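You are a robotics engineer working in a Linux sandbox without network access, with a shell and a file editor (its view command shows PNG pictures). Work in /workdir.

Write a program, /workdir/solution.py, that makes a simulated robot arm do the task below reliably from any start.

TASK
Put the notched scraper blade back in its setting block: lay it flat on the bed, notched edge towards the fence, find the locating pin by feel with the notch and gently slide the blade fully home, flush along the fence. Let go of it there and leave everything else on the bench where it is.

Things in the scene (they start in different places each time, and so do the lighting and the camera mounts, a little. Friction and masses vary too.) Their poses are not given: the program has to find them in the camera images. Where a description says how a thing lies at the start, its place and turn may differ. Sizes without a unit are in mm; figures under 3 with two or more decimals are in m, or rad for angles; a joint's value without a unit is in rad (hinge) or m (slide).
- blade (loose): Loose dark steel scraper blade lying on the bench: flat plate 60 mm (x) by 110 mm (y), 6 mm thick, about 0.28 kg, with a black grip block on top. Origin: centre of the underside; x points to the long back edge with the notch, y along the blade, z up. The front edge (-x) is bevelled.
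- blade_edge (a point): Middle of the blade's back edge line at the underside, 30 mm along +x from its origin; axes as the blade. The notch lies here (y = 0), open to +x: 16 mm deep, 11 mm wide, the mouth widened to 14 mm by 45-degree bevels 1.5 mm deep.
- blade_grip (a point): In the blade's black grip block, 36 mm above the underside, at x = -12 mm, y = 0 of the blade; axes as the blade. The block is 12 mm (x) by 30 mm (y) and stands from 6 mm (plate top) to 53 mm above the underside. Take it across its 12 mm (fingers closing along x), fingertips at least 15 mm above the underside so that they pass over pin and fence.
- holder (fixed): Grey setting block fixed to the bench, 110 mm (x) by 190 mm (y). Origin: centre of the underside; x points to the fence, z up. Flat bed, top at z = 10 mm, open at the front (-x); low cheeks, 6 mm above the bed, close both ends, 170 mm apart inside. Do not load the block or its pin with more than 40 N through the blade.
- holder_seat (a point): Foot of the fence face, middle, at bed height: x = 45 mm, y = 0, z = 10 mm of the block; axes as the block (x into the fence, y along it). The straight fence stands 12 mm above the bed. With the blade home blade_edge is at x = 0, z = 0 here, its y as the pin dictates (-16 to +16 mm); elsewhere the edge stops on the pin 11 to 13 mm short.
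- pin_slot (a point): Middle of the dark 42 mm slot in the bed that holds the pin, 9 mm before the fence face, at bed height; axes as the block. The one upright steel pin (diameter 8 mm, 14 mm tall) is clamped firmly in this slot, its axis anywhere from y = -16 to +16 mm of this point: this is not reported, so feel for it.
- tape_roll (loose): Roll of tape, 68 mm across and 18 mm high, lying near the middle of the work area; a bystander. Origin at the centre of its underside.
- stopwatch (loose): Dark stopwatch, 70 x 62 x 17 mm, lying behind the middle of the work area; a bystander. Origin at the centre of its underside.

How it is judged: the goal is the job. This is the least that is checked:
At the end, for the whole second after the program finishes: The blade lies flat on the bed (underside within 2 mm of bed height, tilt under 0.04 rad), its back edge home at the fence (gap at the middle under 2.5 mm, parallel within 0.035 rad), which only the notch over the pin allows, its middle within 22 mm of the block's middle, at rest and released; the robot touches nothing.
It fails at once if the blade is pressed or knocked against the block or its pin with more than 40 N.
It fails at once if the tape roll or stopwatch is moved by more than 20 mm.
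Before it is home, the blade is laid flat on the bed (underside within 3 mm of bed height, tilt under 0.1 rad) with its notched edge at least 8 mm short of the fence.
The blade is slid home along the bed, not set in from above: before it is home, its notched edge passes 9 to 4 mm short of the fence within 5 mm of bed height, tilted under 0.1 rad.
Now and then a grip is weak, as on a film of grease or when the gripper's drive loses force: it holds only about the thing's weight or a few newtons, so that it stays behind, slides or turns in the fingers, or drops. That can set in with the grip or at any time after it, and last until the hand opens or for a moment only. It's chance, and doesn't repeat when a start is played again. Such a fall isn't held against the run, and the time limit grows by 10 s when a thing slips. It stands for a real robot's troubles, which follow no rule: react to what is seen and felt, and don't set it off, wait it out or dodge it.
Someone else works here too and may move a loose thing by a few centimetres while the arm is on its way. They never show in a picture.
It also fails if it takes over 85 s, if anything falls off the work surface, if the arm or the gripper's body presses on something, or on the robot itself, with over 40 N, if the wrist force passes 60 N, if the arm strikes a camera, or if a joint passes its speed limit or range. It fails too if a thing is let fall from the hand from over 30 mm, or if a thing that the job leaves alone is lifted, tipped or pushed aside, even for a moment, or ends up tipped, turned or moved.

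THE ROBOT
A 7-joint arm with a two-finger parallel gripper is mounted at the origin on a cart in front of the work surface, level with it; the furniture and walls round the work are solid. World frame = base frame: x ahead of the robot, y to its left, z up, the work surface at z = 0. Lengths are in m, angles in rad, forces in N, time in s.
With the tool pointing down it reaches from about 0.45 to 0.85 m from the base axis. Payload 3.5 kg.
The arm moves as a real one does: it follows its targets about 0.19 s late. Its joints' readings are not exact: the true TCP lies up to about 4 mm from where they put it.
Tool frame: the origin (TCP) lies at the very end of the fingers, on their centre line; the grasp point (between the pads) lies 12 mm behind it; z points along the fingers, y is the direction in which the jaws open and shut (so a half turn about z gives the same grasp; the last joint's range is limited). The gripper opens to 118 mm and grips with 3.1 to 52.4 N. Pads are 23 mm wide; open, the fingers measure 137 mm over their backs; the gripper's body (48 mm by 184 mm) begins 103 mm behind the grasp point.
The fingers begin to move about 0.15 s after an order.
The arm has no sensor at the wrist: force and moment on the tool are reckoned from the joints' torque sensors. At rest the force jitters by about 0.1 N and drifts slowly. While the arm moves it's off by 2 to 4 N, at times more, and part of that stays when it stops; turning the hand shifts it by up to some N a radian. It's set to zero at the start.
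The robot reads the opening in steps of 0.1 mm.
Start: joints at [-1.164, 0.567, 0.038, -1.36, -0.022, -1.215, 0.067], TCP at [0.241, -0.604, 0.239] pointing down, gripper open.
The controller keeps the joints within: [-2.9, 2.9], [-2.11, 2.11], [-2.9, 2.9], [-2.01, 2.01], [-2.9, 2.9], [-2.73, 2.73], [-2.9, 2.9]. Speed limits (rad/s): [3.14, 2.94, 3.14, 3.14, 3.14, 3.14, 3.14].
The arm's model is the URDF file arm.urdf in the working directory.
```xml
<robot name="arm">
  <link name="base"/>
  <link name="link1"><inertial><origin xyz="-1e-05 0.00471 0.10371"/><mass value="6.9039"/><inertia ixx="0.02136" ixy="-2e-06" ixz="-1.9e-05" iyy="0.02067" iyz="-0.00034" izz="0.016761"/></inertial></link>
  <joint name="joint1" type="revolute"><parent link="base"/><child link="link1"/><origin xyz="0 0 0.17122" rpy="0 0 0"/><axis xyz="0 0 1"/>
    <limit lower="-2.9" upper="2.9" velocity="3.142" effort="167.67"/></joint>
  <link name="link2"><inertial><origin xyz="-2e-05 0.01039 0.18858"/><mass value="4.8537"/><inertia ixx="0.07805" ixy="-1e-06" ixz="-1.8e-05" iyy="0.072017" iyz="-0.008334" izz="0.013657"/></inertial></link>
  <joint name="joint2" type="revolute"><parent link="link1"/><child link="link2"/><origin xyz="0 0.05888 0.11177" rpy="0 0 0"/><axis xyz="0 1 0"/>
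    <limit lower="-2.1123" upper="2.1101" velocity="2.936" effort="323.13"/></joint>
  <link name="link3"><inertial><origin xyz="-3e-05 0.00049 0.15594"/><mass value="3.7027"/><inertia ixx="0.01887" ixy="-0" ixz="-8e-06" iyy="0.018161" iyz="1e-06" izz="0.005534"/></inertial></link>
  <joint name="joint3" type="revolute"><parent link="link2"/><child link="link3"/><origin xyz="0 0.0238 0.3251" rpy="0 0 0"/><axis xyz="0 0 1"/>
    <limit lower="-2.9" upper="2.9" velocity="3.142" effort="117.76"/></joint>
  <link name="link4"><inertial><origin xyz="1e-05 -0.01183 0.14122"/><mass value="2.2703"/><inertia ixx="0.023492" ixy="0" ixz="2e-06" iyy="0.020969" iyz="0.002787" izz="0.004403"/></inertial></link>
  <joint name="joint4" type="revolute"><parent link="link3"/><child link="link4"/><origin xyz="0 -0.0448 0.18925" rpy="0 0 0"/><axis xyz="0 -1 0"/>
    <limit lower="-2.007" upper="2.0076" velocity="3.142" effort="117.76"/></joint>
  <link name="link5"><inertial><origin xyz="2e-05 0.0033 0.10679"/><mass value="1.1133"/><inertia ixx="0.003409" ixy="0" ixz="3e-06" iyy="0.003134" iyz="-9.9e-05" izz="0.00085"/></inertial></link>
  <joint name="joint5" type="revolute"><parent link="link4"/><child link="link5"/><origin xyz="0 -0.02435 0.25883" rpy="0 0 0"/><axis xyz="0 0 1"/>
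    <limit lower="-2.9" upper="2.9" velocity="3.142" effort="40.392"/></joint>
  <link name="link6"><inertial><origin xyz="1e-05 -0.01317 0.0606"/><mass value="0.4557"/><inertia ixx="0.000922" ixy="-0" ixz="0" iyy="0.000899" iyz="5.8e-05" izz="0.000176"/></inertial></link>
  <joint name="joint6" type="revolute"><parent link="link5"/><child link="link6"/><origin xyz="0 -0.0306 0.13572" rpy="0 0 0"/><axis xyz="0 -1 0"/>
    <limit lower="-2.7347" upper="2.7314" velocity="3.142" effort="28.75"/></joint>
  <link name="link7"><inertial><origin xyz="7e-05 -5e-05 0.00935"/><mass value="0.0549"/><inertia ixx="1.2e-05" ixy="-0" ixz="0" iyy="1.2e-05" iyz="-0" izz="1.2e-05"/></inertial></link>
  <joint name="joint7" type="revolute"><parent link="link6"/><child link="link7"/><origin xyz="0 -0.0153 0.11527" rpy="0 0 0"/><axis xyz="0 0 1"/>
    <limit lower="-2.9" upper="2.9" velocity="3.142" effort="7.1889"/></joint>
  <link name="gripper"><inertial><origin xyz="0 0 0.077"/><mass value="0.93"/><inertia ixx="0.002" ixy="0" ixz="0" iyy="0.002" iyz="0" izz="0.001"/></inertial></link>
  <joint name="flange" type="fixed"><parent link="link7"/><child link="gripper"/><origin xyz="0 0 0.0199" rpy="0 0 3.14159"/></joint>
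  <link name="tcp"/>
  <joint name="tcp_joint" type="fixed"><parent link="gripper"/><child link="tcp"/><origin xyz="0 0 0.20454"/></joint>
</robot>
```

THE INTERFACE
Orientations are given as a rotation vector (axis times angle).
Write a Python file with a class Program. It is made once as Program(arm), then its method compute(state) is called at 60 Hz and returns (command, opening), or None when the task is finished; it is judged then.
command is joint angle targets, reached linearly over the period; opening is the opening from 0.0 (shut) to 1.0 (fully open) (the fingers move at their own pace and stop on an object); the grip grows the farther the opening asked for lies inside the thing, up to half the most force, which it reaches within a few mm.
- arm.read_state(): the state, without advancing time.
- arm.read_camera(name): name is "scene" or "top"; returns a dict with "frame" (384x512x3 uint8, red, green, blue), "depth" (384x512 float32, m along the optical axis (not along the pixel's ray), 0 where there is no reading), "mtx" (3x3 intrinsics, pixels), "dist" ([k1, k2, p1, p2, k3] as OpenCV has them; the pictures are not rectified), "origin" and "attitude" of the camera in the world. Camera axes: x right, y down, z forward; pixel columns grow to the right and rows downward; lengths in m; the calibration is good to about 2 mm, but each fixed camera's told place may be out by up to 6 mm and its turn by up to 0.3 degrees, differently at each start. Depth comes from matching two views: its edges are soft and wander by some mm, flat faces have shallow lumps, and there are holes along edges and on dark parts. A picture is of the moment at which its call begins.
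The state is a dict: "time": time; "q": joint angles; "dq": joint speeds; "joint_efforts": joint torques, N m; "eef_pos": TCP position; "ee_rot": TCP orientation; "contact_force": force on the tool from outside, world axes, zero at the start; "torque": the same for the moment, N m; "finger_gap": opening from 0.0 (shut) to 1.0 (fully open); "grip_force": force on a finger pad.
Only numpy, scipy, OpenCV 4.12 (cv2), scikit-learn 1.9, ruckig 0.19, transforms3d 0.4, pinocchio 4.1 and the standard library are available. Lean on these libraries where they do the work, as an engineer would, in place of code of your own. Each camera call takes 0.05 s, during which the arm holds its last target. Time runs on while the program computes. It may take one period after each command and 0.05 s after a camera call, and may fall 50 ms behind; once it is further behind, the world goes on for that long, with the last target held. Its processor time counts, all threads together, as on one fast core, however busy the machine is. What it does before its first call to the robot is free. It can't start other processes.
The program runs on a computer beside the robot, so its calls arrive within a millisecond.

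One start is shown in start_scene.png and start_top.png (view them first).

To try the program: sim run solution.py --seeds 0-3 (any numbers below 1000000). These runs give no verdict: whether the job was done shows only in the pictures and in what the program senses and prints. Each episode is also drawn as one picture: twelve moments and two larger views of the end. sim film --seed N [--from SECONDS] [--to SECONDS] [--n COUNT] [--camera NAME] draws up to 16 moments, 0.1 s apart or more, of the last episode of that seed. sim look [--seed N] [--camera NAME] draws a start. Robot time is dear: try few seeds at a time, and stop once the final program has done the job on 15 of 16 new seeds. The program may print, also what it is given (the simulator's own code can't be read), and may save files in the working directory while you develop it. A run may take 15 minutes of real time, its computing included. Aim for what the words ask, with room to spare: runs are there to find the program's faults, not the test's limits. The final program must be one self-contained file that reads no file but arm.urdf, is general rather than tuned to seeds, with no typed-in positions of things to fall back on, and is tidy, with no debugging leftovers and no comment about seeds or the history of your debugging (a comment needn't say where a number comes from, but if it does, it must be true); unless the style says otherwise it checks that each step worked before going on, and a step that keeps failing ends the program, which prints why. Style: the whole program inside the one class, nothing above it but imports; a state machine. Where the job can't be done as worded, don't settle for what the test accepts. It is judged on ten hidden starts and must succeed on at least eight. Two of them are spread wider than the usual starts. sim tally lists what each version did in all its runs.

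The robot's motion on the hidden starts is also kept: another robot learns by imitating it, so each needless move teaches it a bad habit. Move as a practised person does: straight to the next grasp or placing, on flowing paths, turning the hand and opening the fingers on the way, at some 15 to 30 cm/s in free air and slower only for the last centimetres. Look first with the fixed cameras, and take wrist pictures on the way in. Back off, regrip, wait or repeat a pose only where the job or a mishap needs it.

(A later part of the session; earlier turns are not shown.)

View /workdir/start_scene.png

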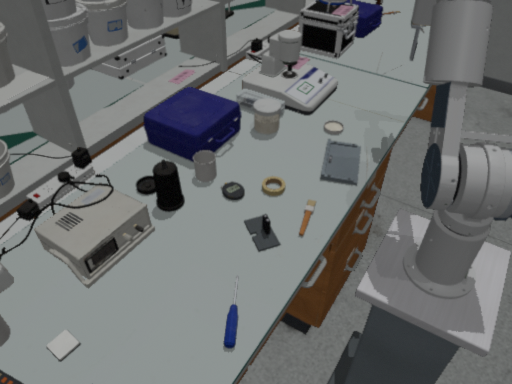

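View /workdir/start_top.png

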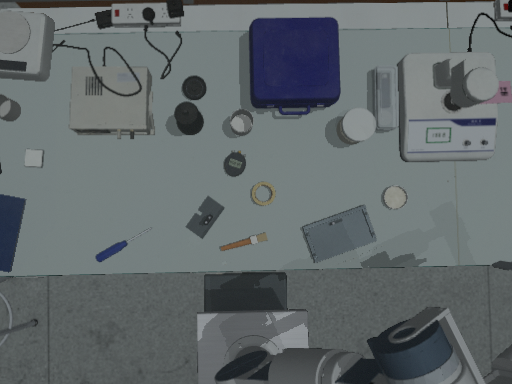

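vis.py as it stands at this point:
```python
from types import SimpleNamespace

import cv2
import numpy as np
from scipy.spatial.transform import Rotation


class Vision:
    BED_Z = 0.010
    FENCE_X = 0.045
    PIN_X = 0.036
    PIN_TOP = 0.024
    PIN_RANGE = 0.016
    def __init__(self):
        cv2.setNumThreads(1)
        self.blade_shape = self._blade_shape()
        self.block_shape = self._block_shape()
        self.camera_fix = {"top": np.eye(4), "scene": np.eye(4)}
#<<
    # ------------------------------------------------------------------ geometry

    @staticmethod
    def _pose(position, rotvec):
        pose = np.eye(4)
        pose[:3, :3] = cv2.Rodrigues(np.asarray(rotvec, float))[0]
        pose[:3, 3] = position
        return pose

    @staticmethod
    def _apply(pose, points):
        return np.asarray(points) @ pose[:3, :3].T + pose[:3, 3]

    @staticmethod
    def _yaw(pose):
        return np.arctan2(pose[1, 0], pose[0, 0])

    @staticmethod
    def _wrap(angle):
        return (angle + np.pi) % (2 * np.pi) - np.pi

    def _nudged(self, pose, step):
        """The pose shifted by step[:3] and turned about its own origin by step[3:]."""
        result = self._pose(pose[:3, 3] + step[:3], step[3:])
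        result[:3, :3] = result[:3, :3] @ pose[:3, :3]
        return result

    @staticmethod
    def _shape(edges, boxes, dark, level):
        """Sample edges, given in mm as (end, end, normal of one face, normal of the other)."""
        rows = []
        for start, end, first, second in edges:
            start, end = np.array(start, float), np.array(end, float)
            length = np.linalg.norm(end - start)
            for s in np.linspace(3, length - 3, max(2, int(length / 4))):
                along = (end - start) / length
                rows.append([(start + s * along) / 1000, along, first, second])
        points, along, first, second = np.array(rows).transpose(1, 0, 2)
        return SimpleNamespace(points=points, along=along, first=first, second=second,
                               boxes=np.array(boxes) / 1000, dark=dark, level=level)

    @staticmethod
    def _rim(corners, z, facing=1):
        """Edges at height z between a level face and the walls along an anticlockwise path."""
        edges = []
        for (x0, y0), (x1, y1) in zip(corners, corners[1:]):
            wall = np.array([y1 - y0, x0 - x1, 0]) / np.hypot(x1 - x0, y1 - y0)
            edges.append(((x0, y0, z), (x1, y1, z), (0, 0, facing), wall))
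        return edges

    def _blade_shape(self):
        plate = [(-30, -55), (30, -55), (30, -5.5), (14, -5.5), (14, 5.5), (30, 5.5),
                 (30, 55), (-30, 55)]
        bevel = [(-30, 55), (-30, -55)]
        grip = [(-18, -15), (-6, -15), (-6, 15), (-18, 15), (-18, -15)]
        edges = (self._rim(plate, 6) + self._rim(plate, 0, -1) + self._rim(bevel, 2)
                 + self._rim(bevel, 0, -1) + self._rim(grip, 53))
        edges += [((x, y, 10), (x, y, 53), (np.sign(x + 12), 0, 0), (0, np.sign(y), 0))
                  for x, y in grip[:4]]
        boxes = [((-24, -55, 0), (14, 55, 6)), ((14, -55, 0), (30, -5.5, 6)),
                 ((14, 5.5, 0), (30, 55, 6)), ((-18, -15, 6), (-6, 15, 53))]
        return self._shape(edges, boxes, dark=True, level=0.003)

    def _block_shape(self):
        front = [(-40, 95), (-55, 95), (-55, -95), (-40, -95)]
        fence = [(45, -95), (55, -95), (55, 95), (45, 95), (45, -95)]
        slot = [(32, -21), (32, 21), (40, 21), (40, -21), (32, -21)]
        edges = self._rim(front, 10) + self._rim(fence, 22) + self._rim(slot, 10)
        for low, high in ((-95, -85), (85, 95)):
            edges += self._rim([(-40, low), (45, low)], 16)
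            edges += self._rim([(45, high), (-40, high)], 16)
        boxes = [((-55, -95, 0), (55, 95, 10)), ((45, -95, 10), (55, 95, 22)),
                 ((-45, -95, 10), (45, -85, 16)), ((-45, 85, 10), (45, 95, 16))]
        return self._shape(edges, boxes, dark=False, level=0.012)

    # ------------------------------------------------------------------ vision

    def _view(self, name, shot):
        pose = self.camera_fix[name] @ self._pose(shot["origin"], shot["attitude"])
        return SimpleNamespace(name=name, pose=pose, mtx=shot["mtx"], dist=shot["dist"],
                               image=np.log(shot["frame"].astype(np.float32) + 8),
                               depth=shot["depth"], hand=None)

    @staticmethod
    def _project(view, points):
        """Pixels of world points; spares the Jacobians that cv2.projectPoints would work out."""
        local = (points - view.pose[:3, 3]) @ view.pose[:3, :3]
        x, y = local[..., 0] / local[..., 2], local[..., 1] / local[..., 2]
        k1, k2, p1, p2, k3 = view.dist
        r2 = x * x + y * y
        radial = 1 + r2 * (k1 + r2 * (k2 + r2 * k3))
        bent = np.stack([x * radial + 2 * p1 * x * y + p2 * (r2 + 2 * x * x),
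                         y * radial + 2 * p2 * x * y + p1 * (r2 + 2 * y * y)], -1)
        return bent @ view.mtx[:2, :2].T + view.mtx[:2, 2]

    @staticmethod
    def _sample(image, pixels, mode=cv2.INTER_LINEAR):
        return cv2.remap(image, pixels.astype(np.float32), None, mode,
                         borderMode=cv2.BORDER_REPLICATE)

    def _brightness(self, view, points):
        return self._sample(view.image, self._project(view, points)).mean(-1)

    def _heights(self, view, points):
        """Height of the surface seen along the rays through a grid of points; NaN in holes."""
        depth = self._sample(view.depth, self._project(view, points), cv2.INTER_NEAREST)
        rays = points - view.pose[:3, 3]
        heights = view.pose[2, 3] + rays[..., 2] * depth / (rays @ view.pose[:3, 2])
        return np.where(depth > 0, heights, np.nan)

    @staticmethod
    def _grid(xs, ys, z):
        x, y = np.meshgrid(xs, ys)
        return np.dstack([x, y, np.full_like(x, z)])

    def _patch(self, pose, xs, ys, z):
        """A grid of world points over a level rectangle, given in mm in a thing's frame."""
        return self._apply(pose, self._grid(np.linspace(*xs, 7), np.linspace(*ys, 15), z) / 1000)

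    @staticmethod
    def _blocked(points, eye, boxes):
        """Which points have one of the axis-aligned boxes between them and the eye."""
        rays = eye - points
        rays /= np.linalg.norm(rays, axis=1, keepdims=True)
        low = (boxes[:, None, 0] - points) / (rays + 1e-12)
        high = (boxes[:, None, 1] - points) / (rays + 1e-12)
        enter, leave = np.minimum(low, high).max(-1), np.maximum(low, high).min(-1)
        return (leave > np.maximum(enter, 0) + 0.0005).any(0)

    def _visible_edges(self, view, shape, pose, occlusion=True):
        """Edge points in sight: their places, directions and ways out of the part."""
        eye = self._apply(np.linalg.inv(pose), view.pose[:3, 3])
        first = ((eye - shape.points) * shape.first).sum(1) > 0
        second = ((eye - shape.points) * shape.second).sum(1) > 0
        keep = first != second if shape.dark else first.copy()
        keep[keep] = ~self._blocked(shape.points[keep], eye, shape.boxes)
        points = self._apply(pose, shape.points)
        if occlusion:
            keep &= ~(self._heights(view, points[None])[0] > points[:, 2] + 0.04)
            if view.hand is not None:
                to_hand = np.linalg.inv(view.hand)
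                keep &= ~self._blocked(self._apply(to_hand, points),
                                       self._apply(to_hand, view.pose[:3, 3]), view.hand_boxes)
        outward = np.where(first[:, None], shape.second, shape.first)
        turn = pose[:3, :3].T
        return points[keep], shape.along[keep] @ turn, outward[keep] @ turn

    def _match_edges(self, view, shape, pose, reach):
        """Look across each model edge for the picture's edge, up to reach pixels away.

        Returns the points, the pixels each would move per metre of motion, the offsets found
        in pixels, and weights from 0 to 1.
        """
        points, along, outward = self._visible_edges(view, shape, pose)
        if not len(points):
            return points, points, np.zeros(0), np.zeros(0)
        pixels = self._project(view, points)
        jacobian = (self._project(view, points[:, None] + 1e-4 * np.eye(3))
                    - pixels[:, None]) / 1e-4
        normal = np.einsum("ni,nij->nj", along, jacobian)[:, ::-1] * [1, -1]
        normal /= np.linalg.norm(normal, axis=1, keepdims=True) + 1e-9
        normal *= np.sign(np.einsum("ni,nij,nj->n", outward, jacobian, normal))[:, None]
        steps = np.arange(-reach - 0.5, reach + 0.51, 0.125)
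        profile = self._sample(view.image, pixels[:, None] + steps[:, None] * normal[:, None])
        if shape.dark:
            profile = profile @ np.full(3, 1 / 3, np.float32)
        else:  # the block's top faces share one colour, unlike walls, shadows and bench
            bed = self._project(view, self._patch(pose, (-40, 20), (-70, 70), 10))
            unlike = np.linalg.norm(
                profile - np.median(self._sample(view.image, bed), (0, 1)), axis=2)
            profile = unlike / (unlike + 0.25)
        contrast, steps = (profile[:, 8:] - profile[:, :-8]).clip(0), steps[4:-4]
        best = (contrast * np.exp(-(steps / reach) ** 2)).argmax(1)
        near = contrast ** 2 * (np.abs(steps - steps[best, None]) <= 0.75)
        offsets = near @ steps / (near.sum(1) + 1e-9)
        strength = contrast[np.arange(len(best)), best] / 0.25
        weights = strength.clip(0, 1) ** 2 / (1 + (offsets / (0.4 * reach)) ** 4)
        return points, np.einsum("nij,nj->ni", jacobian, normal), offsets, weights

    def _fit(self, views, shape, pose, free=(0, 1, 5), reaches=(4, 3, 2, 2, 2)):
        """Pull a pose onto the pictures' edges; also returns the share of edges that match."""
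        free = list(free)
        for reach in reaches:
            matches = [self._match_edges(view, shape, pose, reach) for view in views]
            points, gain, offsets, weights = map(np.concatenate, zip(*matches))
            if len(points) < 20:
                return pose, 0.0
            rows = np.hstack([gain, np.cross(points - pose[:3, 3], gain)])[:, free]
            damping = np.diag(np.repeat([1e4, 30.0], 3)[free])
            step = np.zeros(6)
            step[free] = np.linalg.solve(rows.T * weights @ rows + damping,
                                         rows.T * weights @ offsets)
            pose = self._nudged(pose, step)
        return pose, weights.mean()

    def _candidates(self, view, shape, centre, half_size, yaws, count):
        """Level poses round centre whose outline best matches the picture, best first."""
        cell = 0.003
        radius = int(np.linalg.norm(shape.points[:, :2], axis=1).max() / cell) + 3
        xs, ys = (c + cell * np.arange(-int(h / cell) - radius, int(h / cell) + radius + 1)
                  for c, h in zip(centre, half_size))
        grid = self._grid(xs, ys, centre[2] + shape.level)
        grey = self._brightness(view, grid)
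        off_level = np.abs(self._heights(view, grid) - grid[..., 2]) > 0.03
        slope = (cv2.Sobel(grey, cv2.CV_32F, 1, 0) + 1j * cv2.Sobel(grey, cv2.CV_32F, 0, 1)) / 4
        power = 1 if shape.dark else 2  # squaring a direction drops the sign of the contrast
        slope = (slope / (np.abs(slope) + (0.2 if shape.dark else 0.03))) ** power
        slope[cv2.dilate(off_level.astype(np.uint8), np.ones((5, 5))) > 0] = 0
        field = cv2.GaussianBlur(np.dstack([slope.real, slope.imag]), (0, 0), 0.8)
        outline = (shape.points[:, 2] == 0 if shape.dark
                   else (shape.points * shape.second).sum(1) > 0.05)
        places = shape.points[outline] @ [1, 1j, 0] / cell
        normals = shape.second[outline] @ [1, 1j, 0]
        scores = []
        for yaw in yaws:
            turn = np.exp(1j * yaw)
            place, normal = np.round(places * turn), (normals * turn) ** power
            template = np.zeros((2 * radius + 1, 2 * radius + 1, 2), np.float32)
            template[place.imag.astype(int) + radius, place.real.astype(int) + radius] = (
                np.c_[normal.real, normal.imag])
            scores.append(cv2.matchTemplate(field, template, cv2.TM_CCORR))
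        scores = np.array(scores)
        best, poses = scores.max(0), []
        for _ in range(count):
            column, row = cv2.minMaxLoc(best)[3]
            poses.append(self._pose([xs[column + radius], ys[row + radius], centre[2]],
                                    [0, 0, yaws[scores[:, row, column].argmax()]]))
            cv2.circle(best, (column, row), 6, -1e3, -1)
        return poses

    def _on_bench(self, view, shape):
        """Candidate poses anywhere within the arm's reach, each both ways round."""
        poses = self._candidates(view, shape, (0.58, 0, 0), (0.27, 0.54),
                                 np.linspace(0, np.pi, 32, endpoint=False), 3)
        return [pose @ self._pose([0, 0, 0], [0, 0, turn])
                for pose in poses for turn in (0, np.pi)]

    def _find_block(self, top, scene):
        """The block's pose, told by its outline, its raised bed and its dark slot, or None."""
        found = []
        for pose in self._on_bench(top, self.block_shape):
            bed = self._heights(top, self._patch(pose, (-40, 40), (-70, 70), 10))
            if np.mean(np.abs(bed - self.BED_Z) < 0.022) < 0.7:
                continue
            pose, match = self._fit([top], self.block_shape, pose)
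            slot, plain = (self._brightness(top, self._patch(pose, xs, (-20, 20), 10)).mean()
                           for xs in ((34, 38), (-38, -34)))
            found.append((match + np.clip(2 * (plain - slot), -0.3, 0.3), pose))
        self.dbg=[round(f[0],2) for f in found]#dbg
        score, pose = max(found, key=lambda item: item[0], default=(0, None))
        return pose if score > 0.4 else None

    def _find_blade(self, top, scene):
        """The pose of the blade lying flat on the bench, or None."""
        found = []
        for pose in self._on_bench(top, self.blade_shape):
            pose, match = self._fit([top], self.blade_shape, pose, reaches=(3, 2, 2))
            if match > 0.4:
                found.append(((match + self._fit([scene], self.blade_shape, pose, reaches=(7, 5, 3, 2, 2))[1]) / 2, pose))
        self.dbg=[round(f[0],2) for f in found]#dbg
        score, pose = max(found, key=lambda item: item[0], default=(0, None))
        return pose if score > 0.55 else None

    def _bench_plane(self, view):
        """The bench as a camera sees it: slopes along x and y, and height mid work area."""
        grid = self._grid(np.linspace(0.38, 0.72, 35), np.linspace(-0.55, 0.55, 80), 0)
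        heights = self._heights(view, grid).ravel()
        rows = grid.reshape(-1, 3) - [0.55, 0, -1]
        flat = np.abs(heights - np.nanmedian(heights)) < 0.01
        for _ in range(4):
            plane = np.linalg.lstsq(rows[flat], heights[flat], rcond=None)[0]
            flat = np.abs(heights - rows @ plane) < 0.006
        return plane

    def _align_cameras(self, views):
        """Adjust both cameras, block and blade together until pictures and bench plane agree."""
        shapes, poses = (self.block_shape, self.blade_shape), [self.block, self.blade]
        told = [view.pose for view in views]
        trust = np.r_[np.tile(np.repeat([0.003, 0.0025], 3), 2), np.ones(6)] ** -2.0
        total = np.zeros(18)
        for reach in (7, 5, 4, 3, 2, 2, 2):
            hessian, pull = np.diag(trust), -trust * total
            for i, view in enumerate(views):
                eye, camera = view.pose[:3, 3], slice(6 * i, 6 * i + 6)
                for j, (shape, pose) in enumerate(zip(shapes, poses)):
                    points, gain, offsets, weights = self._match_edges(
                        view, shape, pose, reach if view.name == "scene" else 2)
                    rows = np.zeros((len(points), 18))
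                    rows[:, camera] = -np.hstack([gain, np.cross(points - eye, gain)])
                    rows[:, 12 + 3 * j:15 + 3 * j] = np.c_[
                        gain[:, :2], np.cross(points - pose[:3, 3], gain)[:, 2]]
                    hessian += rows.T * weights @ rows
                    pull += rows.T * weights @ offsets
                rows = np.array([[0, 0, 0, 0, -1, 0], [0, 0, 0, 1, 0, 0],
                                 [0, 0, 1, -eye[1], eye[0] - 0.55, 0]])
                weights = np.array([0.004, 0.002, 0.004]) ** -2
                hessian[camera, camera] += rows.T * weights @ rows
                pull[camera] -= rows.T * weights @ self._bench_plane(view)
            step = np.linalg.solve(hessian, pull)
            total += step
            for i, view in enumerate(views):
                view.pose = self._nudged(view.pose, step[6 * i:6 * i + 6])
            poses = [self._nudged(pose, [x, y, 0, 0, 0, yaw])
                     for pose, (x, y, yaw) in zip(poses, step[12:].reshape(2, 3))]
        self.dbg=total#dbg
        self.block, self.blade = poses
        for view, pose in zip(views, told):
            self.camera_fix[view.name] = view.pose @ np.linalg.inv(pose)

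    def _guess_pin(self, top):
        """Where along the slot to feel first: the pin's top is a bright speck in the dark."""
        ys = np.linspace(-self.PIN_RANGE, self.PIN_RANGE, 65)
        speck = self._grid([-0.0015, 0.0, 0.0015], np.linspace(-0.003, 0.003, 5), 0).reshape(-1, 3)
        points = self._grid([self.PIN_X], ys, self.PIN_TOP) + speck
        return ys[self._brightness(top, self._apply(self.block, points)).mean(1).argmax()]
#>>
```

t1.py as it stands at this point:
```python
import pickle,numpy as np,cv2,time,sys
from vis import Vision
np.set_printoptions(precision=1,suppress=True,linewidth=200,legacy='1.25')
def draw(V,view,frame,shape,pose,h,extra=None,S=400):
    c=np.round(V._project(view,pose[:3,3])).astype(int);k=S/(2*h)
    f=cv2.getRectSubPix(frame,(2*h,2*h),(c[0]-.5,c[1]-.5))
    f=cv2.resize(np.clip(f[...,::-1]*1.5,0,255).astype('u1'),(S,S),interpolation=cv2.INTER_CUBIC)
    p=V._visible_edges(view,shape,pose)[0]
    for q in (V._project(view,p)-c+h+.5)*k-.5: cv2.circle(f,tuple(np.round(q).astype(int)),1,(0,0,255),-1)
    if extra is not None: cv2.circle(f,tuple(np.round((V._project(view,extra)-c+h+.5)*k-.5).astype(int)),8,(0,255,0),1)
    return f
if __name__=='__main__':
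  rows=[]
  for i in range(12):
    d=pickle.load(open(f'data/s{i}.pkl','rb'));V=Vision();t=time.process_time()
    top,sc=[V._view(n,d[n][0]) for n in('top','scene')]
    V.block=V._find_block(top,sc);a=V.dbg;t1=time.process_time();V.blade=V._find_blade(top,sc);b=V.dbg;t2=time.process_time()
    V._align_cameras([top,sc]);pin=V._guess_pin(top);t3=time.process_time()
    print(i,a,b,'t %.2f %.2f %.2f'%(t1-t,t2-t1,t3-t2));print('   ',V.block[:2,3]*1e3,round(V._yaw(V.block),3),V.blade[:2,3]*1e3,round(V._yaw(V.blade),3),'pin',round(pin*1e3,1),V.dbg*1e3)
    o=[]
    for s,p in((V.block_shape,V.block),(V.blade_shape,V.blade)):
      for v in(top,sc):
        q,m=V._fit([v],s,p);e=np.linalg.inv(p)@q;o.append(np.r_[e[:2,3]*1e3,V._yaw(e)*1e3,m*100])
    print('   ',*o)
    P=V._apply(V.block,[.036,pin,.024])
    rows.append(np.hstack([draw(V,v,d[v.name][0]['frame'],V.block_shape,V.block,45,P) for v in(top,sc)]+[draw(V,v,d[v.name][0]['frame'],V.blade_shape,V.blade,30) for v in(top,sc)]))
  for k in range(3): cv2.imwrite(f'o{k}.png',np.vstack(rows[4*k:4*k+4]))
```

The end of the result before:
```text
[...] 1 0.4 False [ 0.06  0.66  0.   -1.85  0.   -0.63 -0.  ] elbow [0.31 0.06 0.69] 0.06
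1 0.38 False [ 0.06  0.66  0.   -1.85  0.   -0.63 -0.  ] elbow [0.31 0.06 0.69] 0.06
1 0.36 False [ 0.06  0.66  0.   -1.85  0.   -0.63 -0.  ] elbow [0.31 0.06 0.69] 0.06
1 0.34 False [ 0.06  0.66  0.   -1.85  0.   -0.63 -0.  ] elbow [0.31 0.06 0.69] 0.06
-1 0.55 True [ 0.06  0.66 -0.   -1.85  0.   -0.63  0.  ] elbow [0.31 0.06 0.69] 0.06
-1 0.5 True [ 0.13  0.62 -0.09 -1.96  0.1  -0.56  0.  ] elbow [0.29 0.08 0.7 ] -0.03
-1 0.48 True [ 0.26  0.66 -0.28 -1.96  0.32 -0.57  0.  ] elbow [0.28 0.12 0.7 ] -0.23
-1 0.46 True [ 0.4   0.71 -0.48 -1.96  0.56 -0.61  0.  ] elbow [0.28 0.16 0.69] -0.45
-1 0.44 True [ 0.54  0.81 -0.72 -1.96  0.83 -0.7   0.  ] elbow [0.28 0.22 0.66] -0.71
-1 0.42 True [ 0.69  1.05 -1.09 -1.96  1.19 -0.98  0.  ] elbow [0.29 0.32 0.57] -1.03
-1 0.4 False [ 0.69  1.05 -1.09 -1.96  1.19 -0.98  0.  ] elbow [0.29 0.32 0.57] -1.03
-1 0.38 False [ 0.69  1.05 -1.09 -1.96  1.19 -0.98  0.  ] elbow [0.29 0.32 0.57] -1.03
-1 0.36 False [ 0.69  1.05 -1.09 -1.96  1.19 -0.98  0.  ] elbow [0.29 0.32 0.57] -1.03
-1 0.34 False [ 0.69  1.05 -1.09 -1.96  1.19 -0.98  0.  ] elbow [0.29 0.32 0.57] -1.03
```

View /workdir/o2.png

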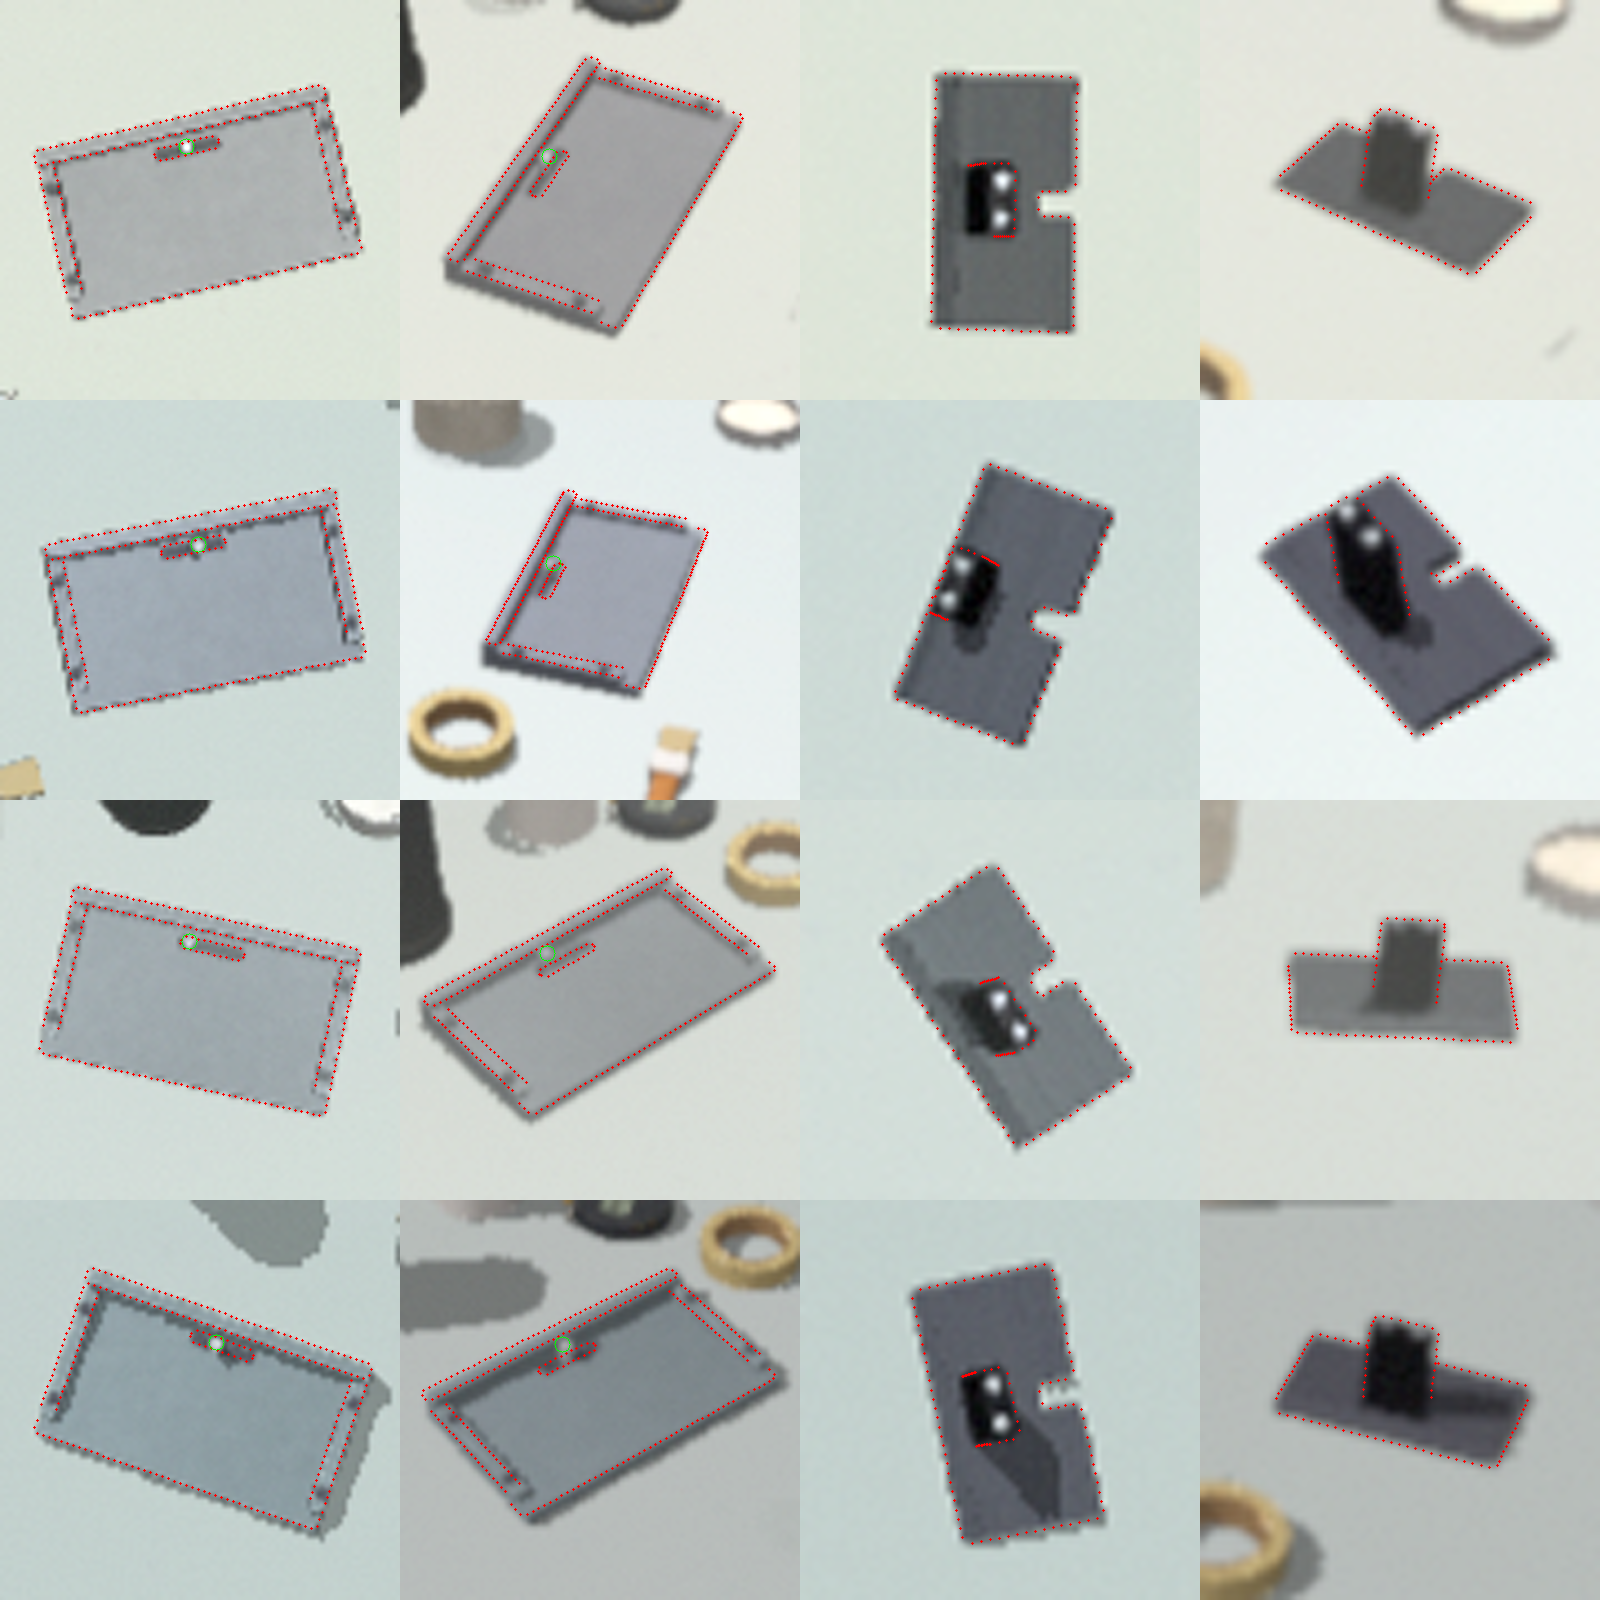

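```bash
cd /workdir; python - <<'E'
s=open('vis.py').read()
a=s.index('    def _block_shape');b=s.index('        for low, high in')
s=s[:a]+'''    def _block_shape(self):
        base = [(-55, -95), (55, -95), (55, 95), (-55, 95), (-55, -95)]
        fence = [(45, -95), (55, -95), (55, 95), (45, 95), (45, -95)]
        edges = (self._rim(base, 0, -1) + self._rim([(-55, 95), (-55, -95)], 10)
                 + self._rim(fence, 22)
                 + self._rim([(-40, 85), (45, 85), (45, -85), (-40, -85)], 10, -1))
'''+s[b:]
s=s.replace('''        keep = first != second if shape.dark else first.copy()
''','''        if shape.dark:  # only the silhouette shows, brighter outside
            keep, sign = first != second, np.ones(len(first))
        else:  # walls in sight are darker than level faces; elsewhere either side may be
            keep, sign = first | second, second * np.where(first, -1.0, 1.0)
''')
s=s.replace(", outward[keep] @ turn",", outward[keep] @ turn, sign[keep]").replace("their places, directions and ways out of the part.","place, direction, way out of the part, sign of the contrast.")
s=s.replace('''outward = self._visible_edges(view, shape, pose)
        if not len(points):
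            return points, points, np.zeros(0), np.zeros(0)''','''outward, sign = self._visible_edges(view, shape, pose)
        if not len(points):
            return points, points, sign, sign''')
a=s.index('        if shape.dark:\n            profile');b=s.index('        best = (contrast')
s=s[:a]+'''        change, steps = profile[:, 8:] - profile[:, :-8], steps[4:-4]
        grey = np.full(3, 1 / 3, np.float32)
        contrast = np.where(sign[:, None] == 0, np.abs(change) @ grey,
                            sign[:, None] * (change @ grey)).clip(0)
'''+s[b:]
s=s.replace("best] / 0.25","best] / (0.25 if shape.dark else 0.08)")
s=s.replace("""outline = (shape.points[:, 2] == 0 if shape.dark
                   else (shape.points * shape.second).sum(1) > 0.05)""","outline = shape.points[:, 2] == 0")
a=s.index('    def _find_block');b=s.index('    def _bench_plane')
s=s[:a]+'''    def _centre_block(self, view, pose, span):
        """Shift the block's pose until its top faces, and nothing round them, have the bed's colour.

        Edges alone may lock on to the shadows of fence and cheeks. Also returns a score up to 1.
        """
        def strips(*ends):
            return np.vstack([np.linspace(start, end, 12) for start, end in ends]) / 1000

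        def unlikeness(points):
            colours = self._sample(view.image,
                                   self._project(view, self._apply(pose, shifts + points)))
            return (np.linalg.norm(colours - bed, axis=2) / 0.2).clip(0, 1).mean(1)

        bed = self._project(view, self._patch(pose, (-25, 15), (-60, 60), 10))
        bed = np.median(self._sample(view.image, bed), (0, 1))
        steps = np.arange(-span, span + 1e-6, 0.001)
        shifts = self._grid(steps, steps, 0).reshape(-1, 1, 3)
        score = 0
        for inset, sign in ((4, -1), (-3, 1)):
            x, y = 55 - inset, 95 - inset
            score += sign * 0.75 * unlikeness(strips(
                ((x, -85, 22), (x, 85, 22)), ((-x, -85, 10), (-x, 85, 10)),
                ((-25, y, 16), (25, y, 16)), ((-25, -y, 16), (25, -y, 16))))
        score += 0.25 * (unlikeness(strips(((36, -19, 10), (36, 19, 10))))
                         - unlikeness(strips(((35, 24, 10), (35, 40, 10)),
                                             ((35, -24, 10), (35, -40, 10)))))
        return pose @ self._pose(shifts[score.argmax(), 0], [0, 0, 0]), score.max()

    def _find_block(self, top, scene):
        """The block's pose as each camera sees it, or None."""
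        found = []
        for pose in self._on_bench(top, self.block_shape):
            bed = self._heights(top, self._patch(pose, (-40, 40), (-70, 70), 10))
            if np.mean(np.abs(bed - self.BED_Z) < 0.022) > 0.7:
                pose = self._fit([top], self.block_shape, pose, reaches=(3, 2, 2))[0]
                found.append(self._centre_block(top, pose, 0.014))
        self.dbg=[round(f[1],2) for f in found]#dbg
        pose, score = max(found, key=lambda item: item[1], default=(None, 0))
        if score < 0.3:
            return None
        starts = (pose, self._centre_block(scene, pose, 0.022)[0])
        return [self._fit([view], self.block_shape, start, reaches=(2, 1.5, 1.5, 1.5))[0]
                for view, start in zip((top, scene), starts)]

    def _find_blade(self, top, scene):
        """The pose of the blade lying flat on the bench as each camera sees it, or None."""
        found = []
        for pose in self._on_bench(top, self.blade_shape):
            pose, match = self._fit([top], self.blade_shape, pose)
            if match > 0.4:
                aside, side_match = self._fit([scene], self.blade_shape, pose,
                                              reaches=(8, 6, 4, 3, 2, 2))
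                found.append(([pose, aside], (match + side_match) / 2))
        self.dbg=[round(f[1],2) for f in found]#dbg
        poses, score = max(found, key=lambda item: item[1], default=(None, 0))
        return poses if score > 0.6 else None

'''+s[b:]
a=s.index('    def _align_cameras');b=s.index('    def _guess_pin')
s=s[:a]+'''    def _align_cameras(self, views, blocks, blades):
        """Correct both cameras so that they agree on block, blade and a level bench.

        One linear least-squares step: six unknowns for each camera, three for each thing.
        Returns the poses of block and blade.
        """
        hessian = np.diag(np.r_[np.tile(np.repeat([0.003, 0.0025], 3), 2), np.ones(6)] ** -2)
        pull = np.zeros(18)
        things = ((self.block_shape, blocks), (self.blade_shape, blades))
        for i, view in enumerate(views):
            eye, camera = view.pose[:3, 3], slice(6 * i, 6 * i + 6)
            for j, (shape, poses) in enumerate(things):
                points, gain, offsets, weights = self._match_edges(view, shape, poses[i], 1.5)
                apart = points - self._apply(poses[0] @ np.linalg.inv(poses[i]), points)
                rows = np.zeros((len(points), 18))
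                rows[:, camera] = -np.hstack([gain, np.cross(points - eye, gain)])
                rows[:, 12 + 3 * j:15 + 3 * j] = np.c_[
                    gain[:, :2], np.cross(points - poses[i][:3, 3], gain)[:, 2]]
                hessian += rows.T * weights @ rows
                pull += rows.T * weights @ (offsets + (gain * apart).sum(1))
            rows = np.array([[0, 0, 0, 0, -1, 0], [0, 0, 0, 1, 0, 0],
                             [0, 0, 1, -eye[1], eye[0] - 0.55, 0]])
            weights = np.array([0.004, 0.002, 0.004]) ** -2
            hessian[camera, camera] += rows.T * weights @ rows
            pull[camera] -= rows.T * weights @ self._bench_plane(view)
        step = np.linalg.solve(hessian, pull)
        self.dbg=step#dbg
        for view, correction in zip(views, step[:12].reshape(2, 6)):
            told, view.pose = view.pose, self._nudged(view.pose, correction)
            self.camera_fix[view.name] = view.pose @ np.linalg.inv(told)
        return [self._nudged(poses[0], [x, y, 0, 0, 0, yaw])
                for (_, poses), (x, y, yaw) in zip(things, step[12:].reshape(2, 3))]

'''+s[b:]
open('vis.py','w').write(s)
t=open('t1.py').read()
t=t.replace("V._align_cameras([top,sc]);","dy=V._yaw(V.block[0])-V._yaw(V.block[1]);a.append(('dyaw',round(dy*1e3,1)));V.block,V.blade=V._align_cameras([top,sc],V.block,V.blade);")
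open('t1.py','w').write(t)
E
export OMP_NUM_THREADS=1 OPENBLAS_NUM_THREADS=1; python t1.py
cat > motion.txt <<'E'
    # ------------------------------------------------------------------ motion
    # The hand's place is (x, y, z, yaw, pitch, roll) of a frame at the TCP with z up the fingers
    # and x the way they close. Moves are strokes that add up, so overlapping ones blend.

    def _frame(self, place):
        return self._pose(place[:3], Rotation.from_euler("ZYX", place[3:]).as_rotvec())

    def _hand(self, state=None):
        state = state or self.state
        return self._pose(state["eef_pos"], state["ee_rot"]) @ self.TOOL_IN_HAND

    def _solve_joints(self, place, q, iterations=3):
        """Newton steps to the hand's place; also says whether it is reached within the limits.

        The spare joint is tied to the elbow: as that folds up near the base, it swings out.
        """
        goal = self._frame(place) @ self.TOOL_IN_HAND
        free, folded = self.ELBOW_FOLD
        for _ in range(iterations):
            jacobian = pin.computeFrameJacobian(self.model, self.data, q, self.tcp,
                                                pin.LOCAL_WORLD_ALIGNED)
            tool = pin.updateFramePlacement(self.model, self.data, self.tcp)
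            fold = max(0.0, (-q[3] - free) / (folded - free))
            tie = [0, 0, 1, -3 * self.ELBOW_SWING * fold ** 2 / (folded - free), 0, 0, 0]
            error = np.r_[goal[:3, 3] - tool.translation, pin.log3(goal[:3, :3] @ tool.rotation.T),
                          -self.ELBOW_SWING * fold ** 3 - q[2]]
            rows = np.vstack([jacobian, tie])
            step = np.linalg.solve(rows.T @ rows + 1e-6 * np.eye(7), rows.T @ error)
            q = q + step * min(1.0, 0.3 / (np.abs(step).max() + 1e-12))
        return q, np.abs(error).max() < 1e-3 and (np.abs(q) < self.joint_limit).all()

    def _place_at(self, time):
        place = self.anchor.copy()
        for stroke in self.strokes:
            late = min(max(time - stroke.brake, 0.0), self.BRAKE_TIME)
            clock = min(time, stroke.brake) + late - late ** 2 / (2 * self.BRAKE_TIME)
            clock = min(max(clock - stroke.start, 0.0), stroke.law.duration)
            s = stroke.law.at_time(clock)[0][0]
            place += s * stroke.shift + 4 * s * (1 - s) * stroke.bow
        return place

    def _destination(self):
        return self._place_at(self.now + 100)

    def _stroke(self, shift, speed, start=None, bow=0.0, acceleration=0.8):
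        """Add a smooth move of the hand by shift, starting now unless told otherwise."""
        shift = np.r_[shift, np.zeros(6 - len(shift))]
        length = max(np.linalg.norm(shift[:3]), self.TURN_RADIUS * np.abs(shift[3:]).max(), 1e-4)
        request, law = ruckig.InputParameter(1), ruckig.Trajectory(1)
        request.target_position = [1.0]
        request.max_velocity = [speed / length]
        request.max_acceleration = [acceleration / length]
        request.max_jerk = [7 * acceleration / length]
        ruckig.Ruckig(1).calculate(request, law)
        start = self.now if start is None else start
        stroke = SimpleNamespace(shift=shift, bow=bow, law=law, start=start,
                                 end=start + law.duration, brake=np.inf)
        self.strokes.append(stroke)
        return stroke

    def _brake(self):
        for stroke in self.strokes:
            stroke.brake = min(stroke.brake, self.now)
            stroke.end = min(stroke.end, self.now + self.BRAKE_TIME)

    def _time_to_go(self):
        return max((stroke.end for stroke in self.strokes), default=-np.inf) - self.now

    def _bow(self, start, end):
        """The least sideways bulge that keeps a level move from cutting too close to the base."""
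        s = np.linspace(0.1, 0.9, 17)[:, None]
        outward = (start + end) / np.linalg.norm(start + end)
        nearest = min(np.linalg.norm(start), np.linalg.norm(end), self.EASY_REACH) - 0.01
        for bulge in np.arange(0, 0.3, 0.005):
            path = start + s * (end - start) + 4 * s * (1 - s) * bulge * outward
            if np.linalg.norm(path, axis=1).min() > nearest:
                break
        return np.r_[bulge * outward, np.zeros(4)]

    def _travel(self, goal, height):
        """Head for the point at this height over goal; from low down the hand rises first."""
        here = self._destination()
        shift, start = goal - here, self.now
        shift[2] = height - here[2]
        if shift[2] > 0.01:
            start += 0.6 * self._stroke([0, 0, shift[2]], self.LIFT_SPEED).law.duration
            shift[2] = 0
        return self._stroke(shift, self.TRAVEL_SPEED, start, self._bow(here[:2], goal[:2]))

    def _hand_place(self, blade, grip, near_yaw):
        """Where the hand is when it holds a blade at this pose with this grip."""
        frame = blade @ grip
        place = np.r_[frame[:3, 3], Rotation.from_matrix(frame[:3, :3]).as_euler("ZYX")]
        place[3] = near_yaw + self._wrap(place[3] - near_yaw)
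        return place

    def _lay_pose(self):
        return self.block @ self._pose(
            [self.FENCE_X - self.LAY_GAP - self.EDGE_X, self.pin_y, self.BED_Z], [0, 0, 0])

    def _joints_after(self, start, end, q):
        """Joints at the end of a move, or None if it ends out of reach."""
        bow = self._bow(start[:2], end[:2])
        for s in np.linspace(0.2, 1, 5):
            q, _ = self._solve_joints(start + s * (end - start) + 4 * s * (1 - s) * bow, q, 4)
        q, reached = self._solve_joints(end, q, 8)
        return q if reached and (np.abs(q) < self.joint_limit - self.JOINT_SPARE).all() else None

    def _plan_grip(self):
        """Choose the way round and the lean of the hand that suit both pick-up and block.

        The hand stays upright if it can; leaning it along the blade reaches closer to the base.
        """
        here = self._destination()
        for leans in ((0.0,), (0.12, -0.12), (0.24, -0.24), (0.36, -0.36)):
            options = []
            for lean, half_turn in itertools.product(leans, (0.0, np.pi)):
                grip = (self._pose(self.GRIP_POINT, [lean, 0, 0])
                        @ self._pose([0, 0, -self.PAD_DEPTH], [0, 0, half_turn]))
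                for side in (-np.pi, np.pi):
                    pick = self._hand_place(self.blade, grip, here[3] + side)
                    lay = self._hand_place(self._lay_pose(), grip, pick[3])
                    options.append((abs(pick[3] - here[3]), grip, pick, lay))
            for _, grip, pick, lay in sorted(options, key=lambda option: option[0]):
                q = self._joints_after(here, pick, self.q)
                if q is not None and self._joints_after(pick, lay, q) is not None:
                    self.grip = grip
                    return pick
        return None

E
cat > head.txt <<'E'
import itertools
from types import SimpleNamespace

import cv2
import numpy as np
import pinocchio as pin
import ruckig
from scipy.spatial.transform import Rotation


class Program:
    """Lays the scraper blade on its setting block, feels for the pin and slides the blade home.

    States: survey, approach, grasp, carry, lay, slide (with sweep while the edge is on the pin),
    release, inspect. A lost or shifted grip leads through recover back to approach.
    """

    # Block and blade, each in its own frame (m).
    BED_Z = 0.010
    FENCE_X = 0.045
    PIN_X = 0.036
    PIN_TOP = 0.024
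    PIN_RANGE = 0.016
    EDGE_X = 0.030
    GRIP_POINT = (-0.012, 0.0, 0.036)
    GRIP_WIDTH = 0.012

    # Robot.
    PERIOD = 1 / 60
    LAG = 0.19
    CAMERA_TIME = 0.05
    FULL_OPENING = 0.118
    PAD_DEPTH = 0.012
    TOOL_IN_HAND = np.array([[0, 1, 0, 0], [1, 0, 0, 0], [0, 0, -1, 0], [0, 0, 0, 1.0]])
    EASY_REACH = 0.50
    ELBOW_FOLD = (1.84, 1.985)
    ELBOW_SWING = 1.2
    JOINT_SPARE = np.array([0.1, 0.1, 0.1, 0.017, 0.1, 0.1, 0.25])

    # Motion.
    TRAVEL_SPEED = 0.28
    LIFT_SPEED = 0.16
    TURN_RADIUS = 0.18  # a radian of turn takes as long as this much travel
    BRAKE_TIME = 0.3
    HOVER_Z = 0.090
    READY_OPENING = 0.050
    LAY_GAP = 0.025

    def __init__(self, arm):
        cv2.setNumThreads(1)
        self.arm = arm
        self.model = pin.buildModelFromUrdf("arm.urdf")
        self.data = self.model.createData()
        self.tcp = self.model.getFrameId("tcp")
        self.joint_limit = self.model.upperPositionLimit - 0.018
        self.blade_shape = self._blade_shape()
        self.block_shape = self._block_shape()
        self.camera_fix = {"top": np.eye(4), "scene": np.eye(4)}
        self.strokes = []
E
cat > probe.txt <<'E'
        self.gen=self.script(); self.log=[]; self.opening=.118; self.tag=0; self.pics=[]
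    def compute(s,st):
        s.state=st; s.now=st['time']
        try: next(s.gen)
        except StopIteration:
            import pickle; pickle.dump((np.array(s.log),s.pics,s.block,s.camera_fix,s.grip),open('data/probe_%d.pkl'%round(s.block[0,3]*1e3),'wb')); return None
        p=s._place_at(s.now+s.PERIOD); s.q,_=s._solve_joints(p,s.q)
        s.log.append(np.r_[st['time'],s.tag,p[:3],st['eef_pos'],st['contact_force'],st['torque'],st['finger_gap']*.118,st['grip_force'],s.opening,st['dq']])
        return s.q,s.opening/.118
    def wait(s,T):
        t=s.now
        while s.now<t+T: yield
    def pic(s,n='scene'):
        st=s.arm.read_state(); s.pics.append((n,st,s.arm.read_camera(n))); s.now=s.arm.read_state()['time']
    def script(s):
        s.q=s.state['q'].copy(); s.anchor=s._hand_place(s._hand(),np.eye(4),0)
        v=[s._view(n,s.arm.read_camera(n)) for n in('top','scene')]
        s.block,s.blade=s._align_cameras(v,s._find_block(*v),s._find_blade(*v)); s.pin_y=s._guess_pin(v[0])
        pick=s._plan_grip(); print(pick,s.grip.round(2))
        yield
        yield
        print('t',s.now); s.tag=1; s.opening=.05
        k=s._travel(pick,.09); s._stroke([0,0,pick[2]-.09],.12,k.end-.3)
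        yield from s.wait(1.2); s.pic(); yield
        yield from s.wait(s._time_to_go()+.4); s.pic(); s.pic('top'); s.tag=2
        for o,T in((.0115,1.2),(.011,.4),(.010,.4),(.009,.4),(.008,.4),(.006,.4),(0,.4)):
            s.opening=o; yield from s.wait(T); print(o,s.state['finger_gap']*118,s.state['grip_force'])
        s.pic(); s.tag=3
        s.pin_y-=np.sign(s.pin_y)*.012
        lay=s._hand_place(s._lay_pose(),s.grip,pick[3])
        k=s._travel(lay,.09); s._stroke([0,0,lay[2]+.007-.09],.12,k.end-.3)
        yield from s.wait(k.end-.3-s.now); s.pic()
        yield from s.wait(s._time_to_go()+.5); s.tag=4
        for ax,v,th in((np.array([0,0,-1.]),.005,8),(s.block[:3,0],.008,12)):
            f0=s.state['contact_force'].copy();t=s.now
            while -(s.state['contact_force']-f0)@ax<th and s.now<t+4:
                s.anchor[:3]+=ax*v/60; yield
            s.tag+=1; yield from s.wait(.6); s.pic(); s.pic('top')
            s.anchor[:3]-=ax*v*.25; yield from s.wait(.6); s.tag+=1
        for i in range(130):
            s.anchor[:3]+=s.block[:3,1]*.008/60*(1 if s.block[1,3]>0 else -1); yield
            if np.linalg.norm(s.state['contact_force']-f0)>22: break
        yield from s.wait(.4)
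E
(cat head.txt probe.txt motion.txt; sed -n '/^#<</,/^#>>/p' vis.py) > probe.py; sim run probe.py --seeds 0-1
```

```text
0 [0.47, 0.7, -0.0, -0.05, ('dyaw', 10.4)] [0.89, 0.59] t 0.24 0.18 0.00
    [536.2 155.5] -0.339 [ 425.3 -137.3] 1.215 pin 14.0 [-2.2 -1.9 -1.2 -1.3  1.6 -0.2  2.2  1.9  1.9 -2.4 -1.7  1.8 -4.5 -3.9 -4.7 -4.4 -3.6 -0.4]
    [-0.1 -0.8 -2.2 73.8] [-0.1  0.1 -3.  91. ] [-0.   0.1  0.3 92.7] [ 0.  -0.2 -1.6 87.4]
1 [0.81, 0.58, 0.8, 0.56, ('dyaw', -0.6)] [0.92, 0.62, 0.68] t 0.24 0.19 0.00
    [ 390.3 -170.3] 0.313 [497.3 344.7] 2.971 pin -16.0 [ 1.1 -1.7  0.2 -2.2 -2.2 -0.4 -1.1  1.7  1.8 -2.5  1.7  0.3  3.9 -4.8  0.1  4.2 -4.7  4.3]
    [-0.  -0.4  0.  70.3] [-0.2  0.3  0.9 77.3] [ 0.1  0.  -6.3 95. ] [-0.  -0.   4.  89.2]
2 [0.54, 0.79, 0.55, 0.78, ('dyaw', -1.7)] [0.87, 0.58, 0.45, 0.52] t 0.23 0.18 0.00
    [443.2 291.8] -0.286 [505.9 -91.2] 1.368 pin 5.5 [-1.5  0.9 -1.2 -0.7  1.3 -0.1  1.5 -0.9  4.6 -3.8 -0.4  0.6 -3.2 -0.3  2.8 -3.5  0.2 -2.8]
    [ 0.7 -0.2 -0.8 66.3] [ 0.  -0.4  1.2 89.3] [-0.1 -0.1  3.1 93.7] [ 0.2  0.2 -4.6 84.6]
3 [0.63, 0.41, -0.03, 0.02, ('dyaw', -5.6)] [0.65, 0.92, 0.35] t 0.23 0.19 0.00
    [ 513.9 -127.3] 0.056 [571.8 205. ] -0.615 pin -13.0 [ 0.4  1.4  0.1  2.7 -1.5 -0.3 -0.4 -1.4  2.3  2.3  0.4 -0.3  2.3  4.9  2.4  2.7  5.5 -0.3]
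    [ 0.2  0.1  0.8 71.3] [-0.  -0.3  2.3 88.5] [ 0.2 -0.3 -1.3 92.3] [-0.1  0.3  1.8 93.1]
4 [0.52, 0.76, 0.14, 0.02, ('dyaw', -9.0)] [0.66, 0.94, 0.44, 0.67, 0.35] t 0.22 0.18 0.00
    [521.9 201. ] -0.294 [ 537.8 -294. ] -0.507 pin 1.5 [-0.2 -1.1  1.9 -0.6 -1.1  4.1  0.2  1.1  1.5  1.7  1.  -3.7  0.6 -1.4  4.5  2.9 -2.1  5.8]
    [-0.3 -0.2 -0.1 75.8] [-0.1 -0.   0.4 92.2] [-0.2  0.  -2.2 97. ] [ 0.8 -0.2 14.1 90.8]
5 [0.58, 0.81, 0.59, 0.8, ('dyaw', -7.4)] [0.62, 0.89, 0.34] t 0.22 0.19 0.00
    [ 509.4 -116.9] -0.151 [466.  310.2] -3.092 pin 15.0 [ 1.6 -0.1  2.5  0.2 -1.   1.8 -1.6  0.1  2.   2.7  0.1 -2.6  3.5 -0.2  2.5  2.5  1.1  6.7]
    [ 0.1  0.1 -0.7 75. ] [ 0.1 -0.4  0.8 89.4] [-0.1  0.4 -5.2 91. ] [ 0.1 -0.4  3.1 88.3]
6 [0.56, 0.74, 0.47, 0.72, 0.03, 0.03, ('dyaw', -0.5)] [0.63, 0.91] t 0.25 0.18 0.00
    [568.5 200.2] -0.085 [ 442.4 -268.2] -0.413 pin -12.0 [ 1.3 -0.1 -0.1  1.5 -0.8  0.4 -1.3  0.1  0.8  0.5  1.  -1.1  2.4  2.1 -0.   2.6  2.1  1.3]
    [-0.5  0.2  0.6 74.1] [ 0.  -0.  -0.5 93.1] [-0.   0.  -0.6 95.1] [ 0.1  0.1  1.5 86.5]
7 [0.59, 0.83, 0.42, 0.44, ('dyaw', 3.2)] [0.66, 0.93, 0.39, 0.66] t 0.22 0.18 0.00
    [ 481.4 -237.1] -0.195 [426.5 251.9] -2.361 pin -1.0 [-1.3  0.6  0.6  0.4  0.3 -2.3  1.3 -0.6  3.5 -0.3 -2.1  2.7 -2.3  1.  -1.6 -1.2  1.3 -0. ]
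    [ 0.1  0.1  0.3 79.4] [-0.1  0.1  1.9 87.7] [ 0.1 -0.  -1.5 96.6] [-0.1  0.   1.9 89.8]
8 [0.83, 0.6, 0.84, 0.56, 0.02, 0.02, ('dyaw', -2.3)] [0.65, 0.91, 0.32, 0.55] t 0.24 0.18 0.00
    [520.4 160.6] 0.201 [ 440.3 -239.2] -1.63 pin 0.0 [ 0.9  0.9 -0.5 -0.7 -2.9  0.3 -0.9 -0.9  1.6  2.7  0.8 -1.   4.8  0.1  0.2  4.8 -0.1 -2.9]
    [-0.   0.4 -0.5 77.9] [ 0.   0.1 -0.2 91.6] [-0.1  0.   2.8 95.2] [  0.6   0.1 -13.2  87.1]
9 [0.75, 0.55, 0.76, 0.53, ('dyaw', 4.8)] [0.66, 0.94] t 0.22 0.18 0.00
    [ 479.4 -146.3] 0.195 [537.  291.4] -1.931 pin -2.5 [-2.5 -0.4 -1.3  0.6  2.1  0.1  2.5  0.4  1.3 -1.4 -0.7  1.3 -5.5  0.6 -1.3 -5.6  0.3 -3.4]
    [-0.1 -0.  -0.2 69.9] [ 0.2  0.1 -3.  80. ] [ 0.   0.1  2.7 95.9] [-0.  -0.2 -2.4 92.1]
10 [0.6, 0.8, 0.6, 0.8, ('dyaw', 3.9)] [0.67, 0.92] t 0.23 0.18 0.00
    [554. 143.] -0.247 [ 500.  -263.3] -1.02 pin 14.0 [-0.2  1.3  0.6 -2.6 -0.2 -1.3  0.2 -1.3  0.1 -1.2  0.6  1.   0.3 -2.4 -1.6 -0.3 -2.7 -0.9]
    [ 0.  -0.3  0.6 69.6] [-0.   0.1 -0.8 91.1] [-0.   0.1 -0.8 97.8] [ 0.2 -0.3 -0.3 87.4]
11 [0.5, 0.74, 0.52, 0.75, 0.38, 0.57, ('dyaw', -4.3)] [0.63, 0.89, 0.35] t 0.25 0.18 0.00
    [494.5 135.2] -0.326 [ 477.7 -179.2] -1.365 pin 4.0 [ 0.4 -0.7 -1.8  0.6 -1.3  1.6 -0.4  0.7  1.7  1.2 -1.  -1.6  1.9  0.   0.8  2.5  0.5  1.4]
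    [-1.1 -0.1 -2.3 58.8] [-0.2 -0.3  0.3 78.1] [-0.  -0.2 -0.7 91. ] [ 0.1  0.2 -2.  86.9]
seed 0: ran (18.86 s, 0.46 s of it while the program computed)
  peaks (forces smoothed over 0.04 s; joint_speed as a share of its limit): {'wrist_N': 36.42, 'joint_speed': 0.79}
  printed:
    [ 0.42130168 -0.14863991  0.024      -1.9268082   0.          0.        ] [[-1.   -0.    0.   -0.01]
     [ 0.   -1.    0.    0.  ]
     [ 0.    0.    1.    0.02]
     [ 0.    0.    0.    1.  ]]
    t 0.5917
    0.0115 11.978120759837179 18.35073083639145
    0.011 11.873049525101765 26.199408173561096
    0.01 11.873049525101765 26.19949221611023
    0.009 11.873049525101765 26.199605762958527
    0.008 11.873049525101765 26.199612021446228
    0.006 11.873049525101765 26.199466288089752
    0 11.873049525101765 26.199620068073273
seed 1: ran (27.63 s, 0.48 s of it while the program computed)
  peaks (forces smoothed over 0.04 s; joint_speed as a share of its limit): {'wrist_N': 2.03, 'joint_speed': 0.28}
  printed:
    [ 0.50965465  0.34116095  0.0240863  -0.17083675  0.         -0.12      ] [[-1.   -0.    0.   -0.01]
     [ 0.   -0.99 -0.12  0.  ]
     [ 0.   -0.12  0.99  0.02]
     [ 0.    0.    0.    1.  ]]
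    t 0.6167
    0.0115 11.978120759837179 18.423187136650085
    0.011 11.978120759837179 9.545463770627975
    0.01 11.978120759837179 8.667559325695038
    0.009 11.978120759837179 8.667992502450943
    0.008 11.978120759837179 8.667570501565933
    0.006 11.978120759837179 8.667581230401993
    0 11.978120759837179 8.667636662721634
seed 0 drawn, picture: /workdir/pics/film_14_0.png
seed 1 drawn, picture: /workdir/pics/film_14_1.png
2 run
```

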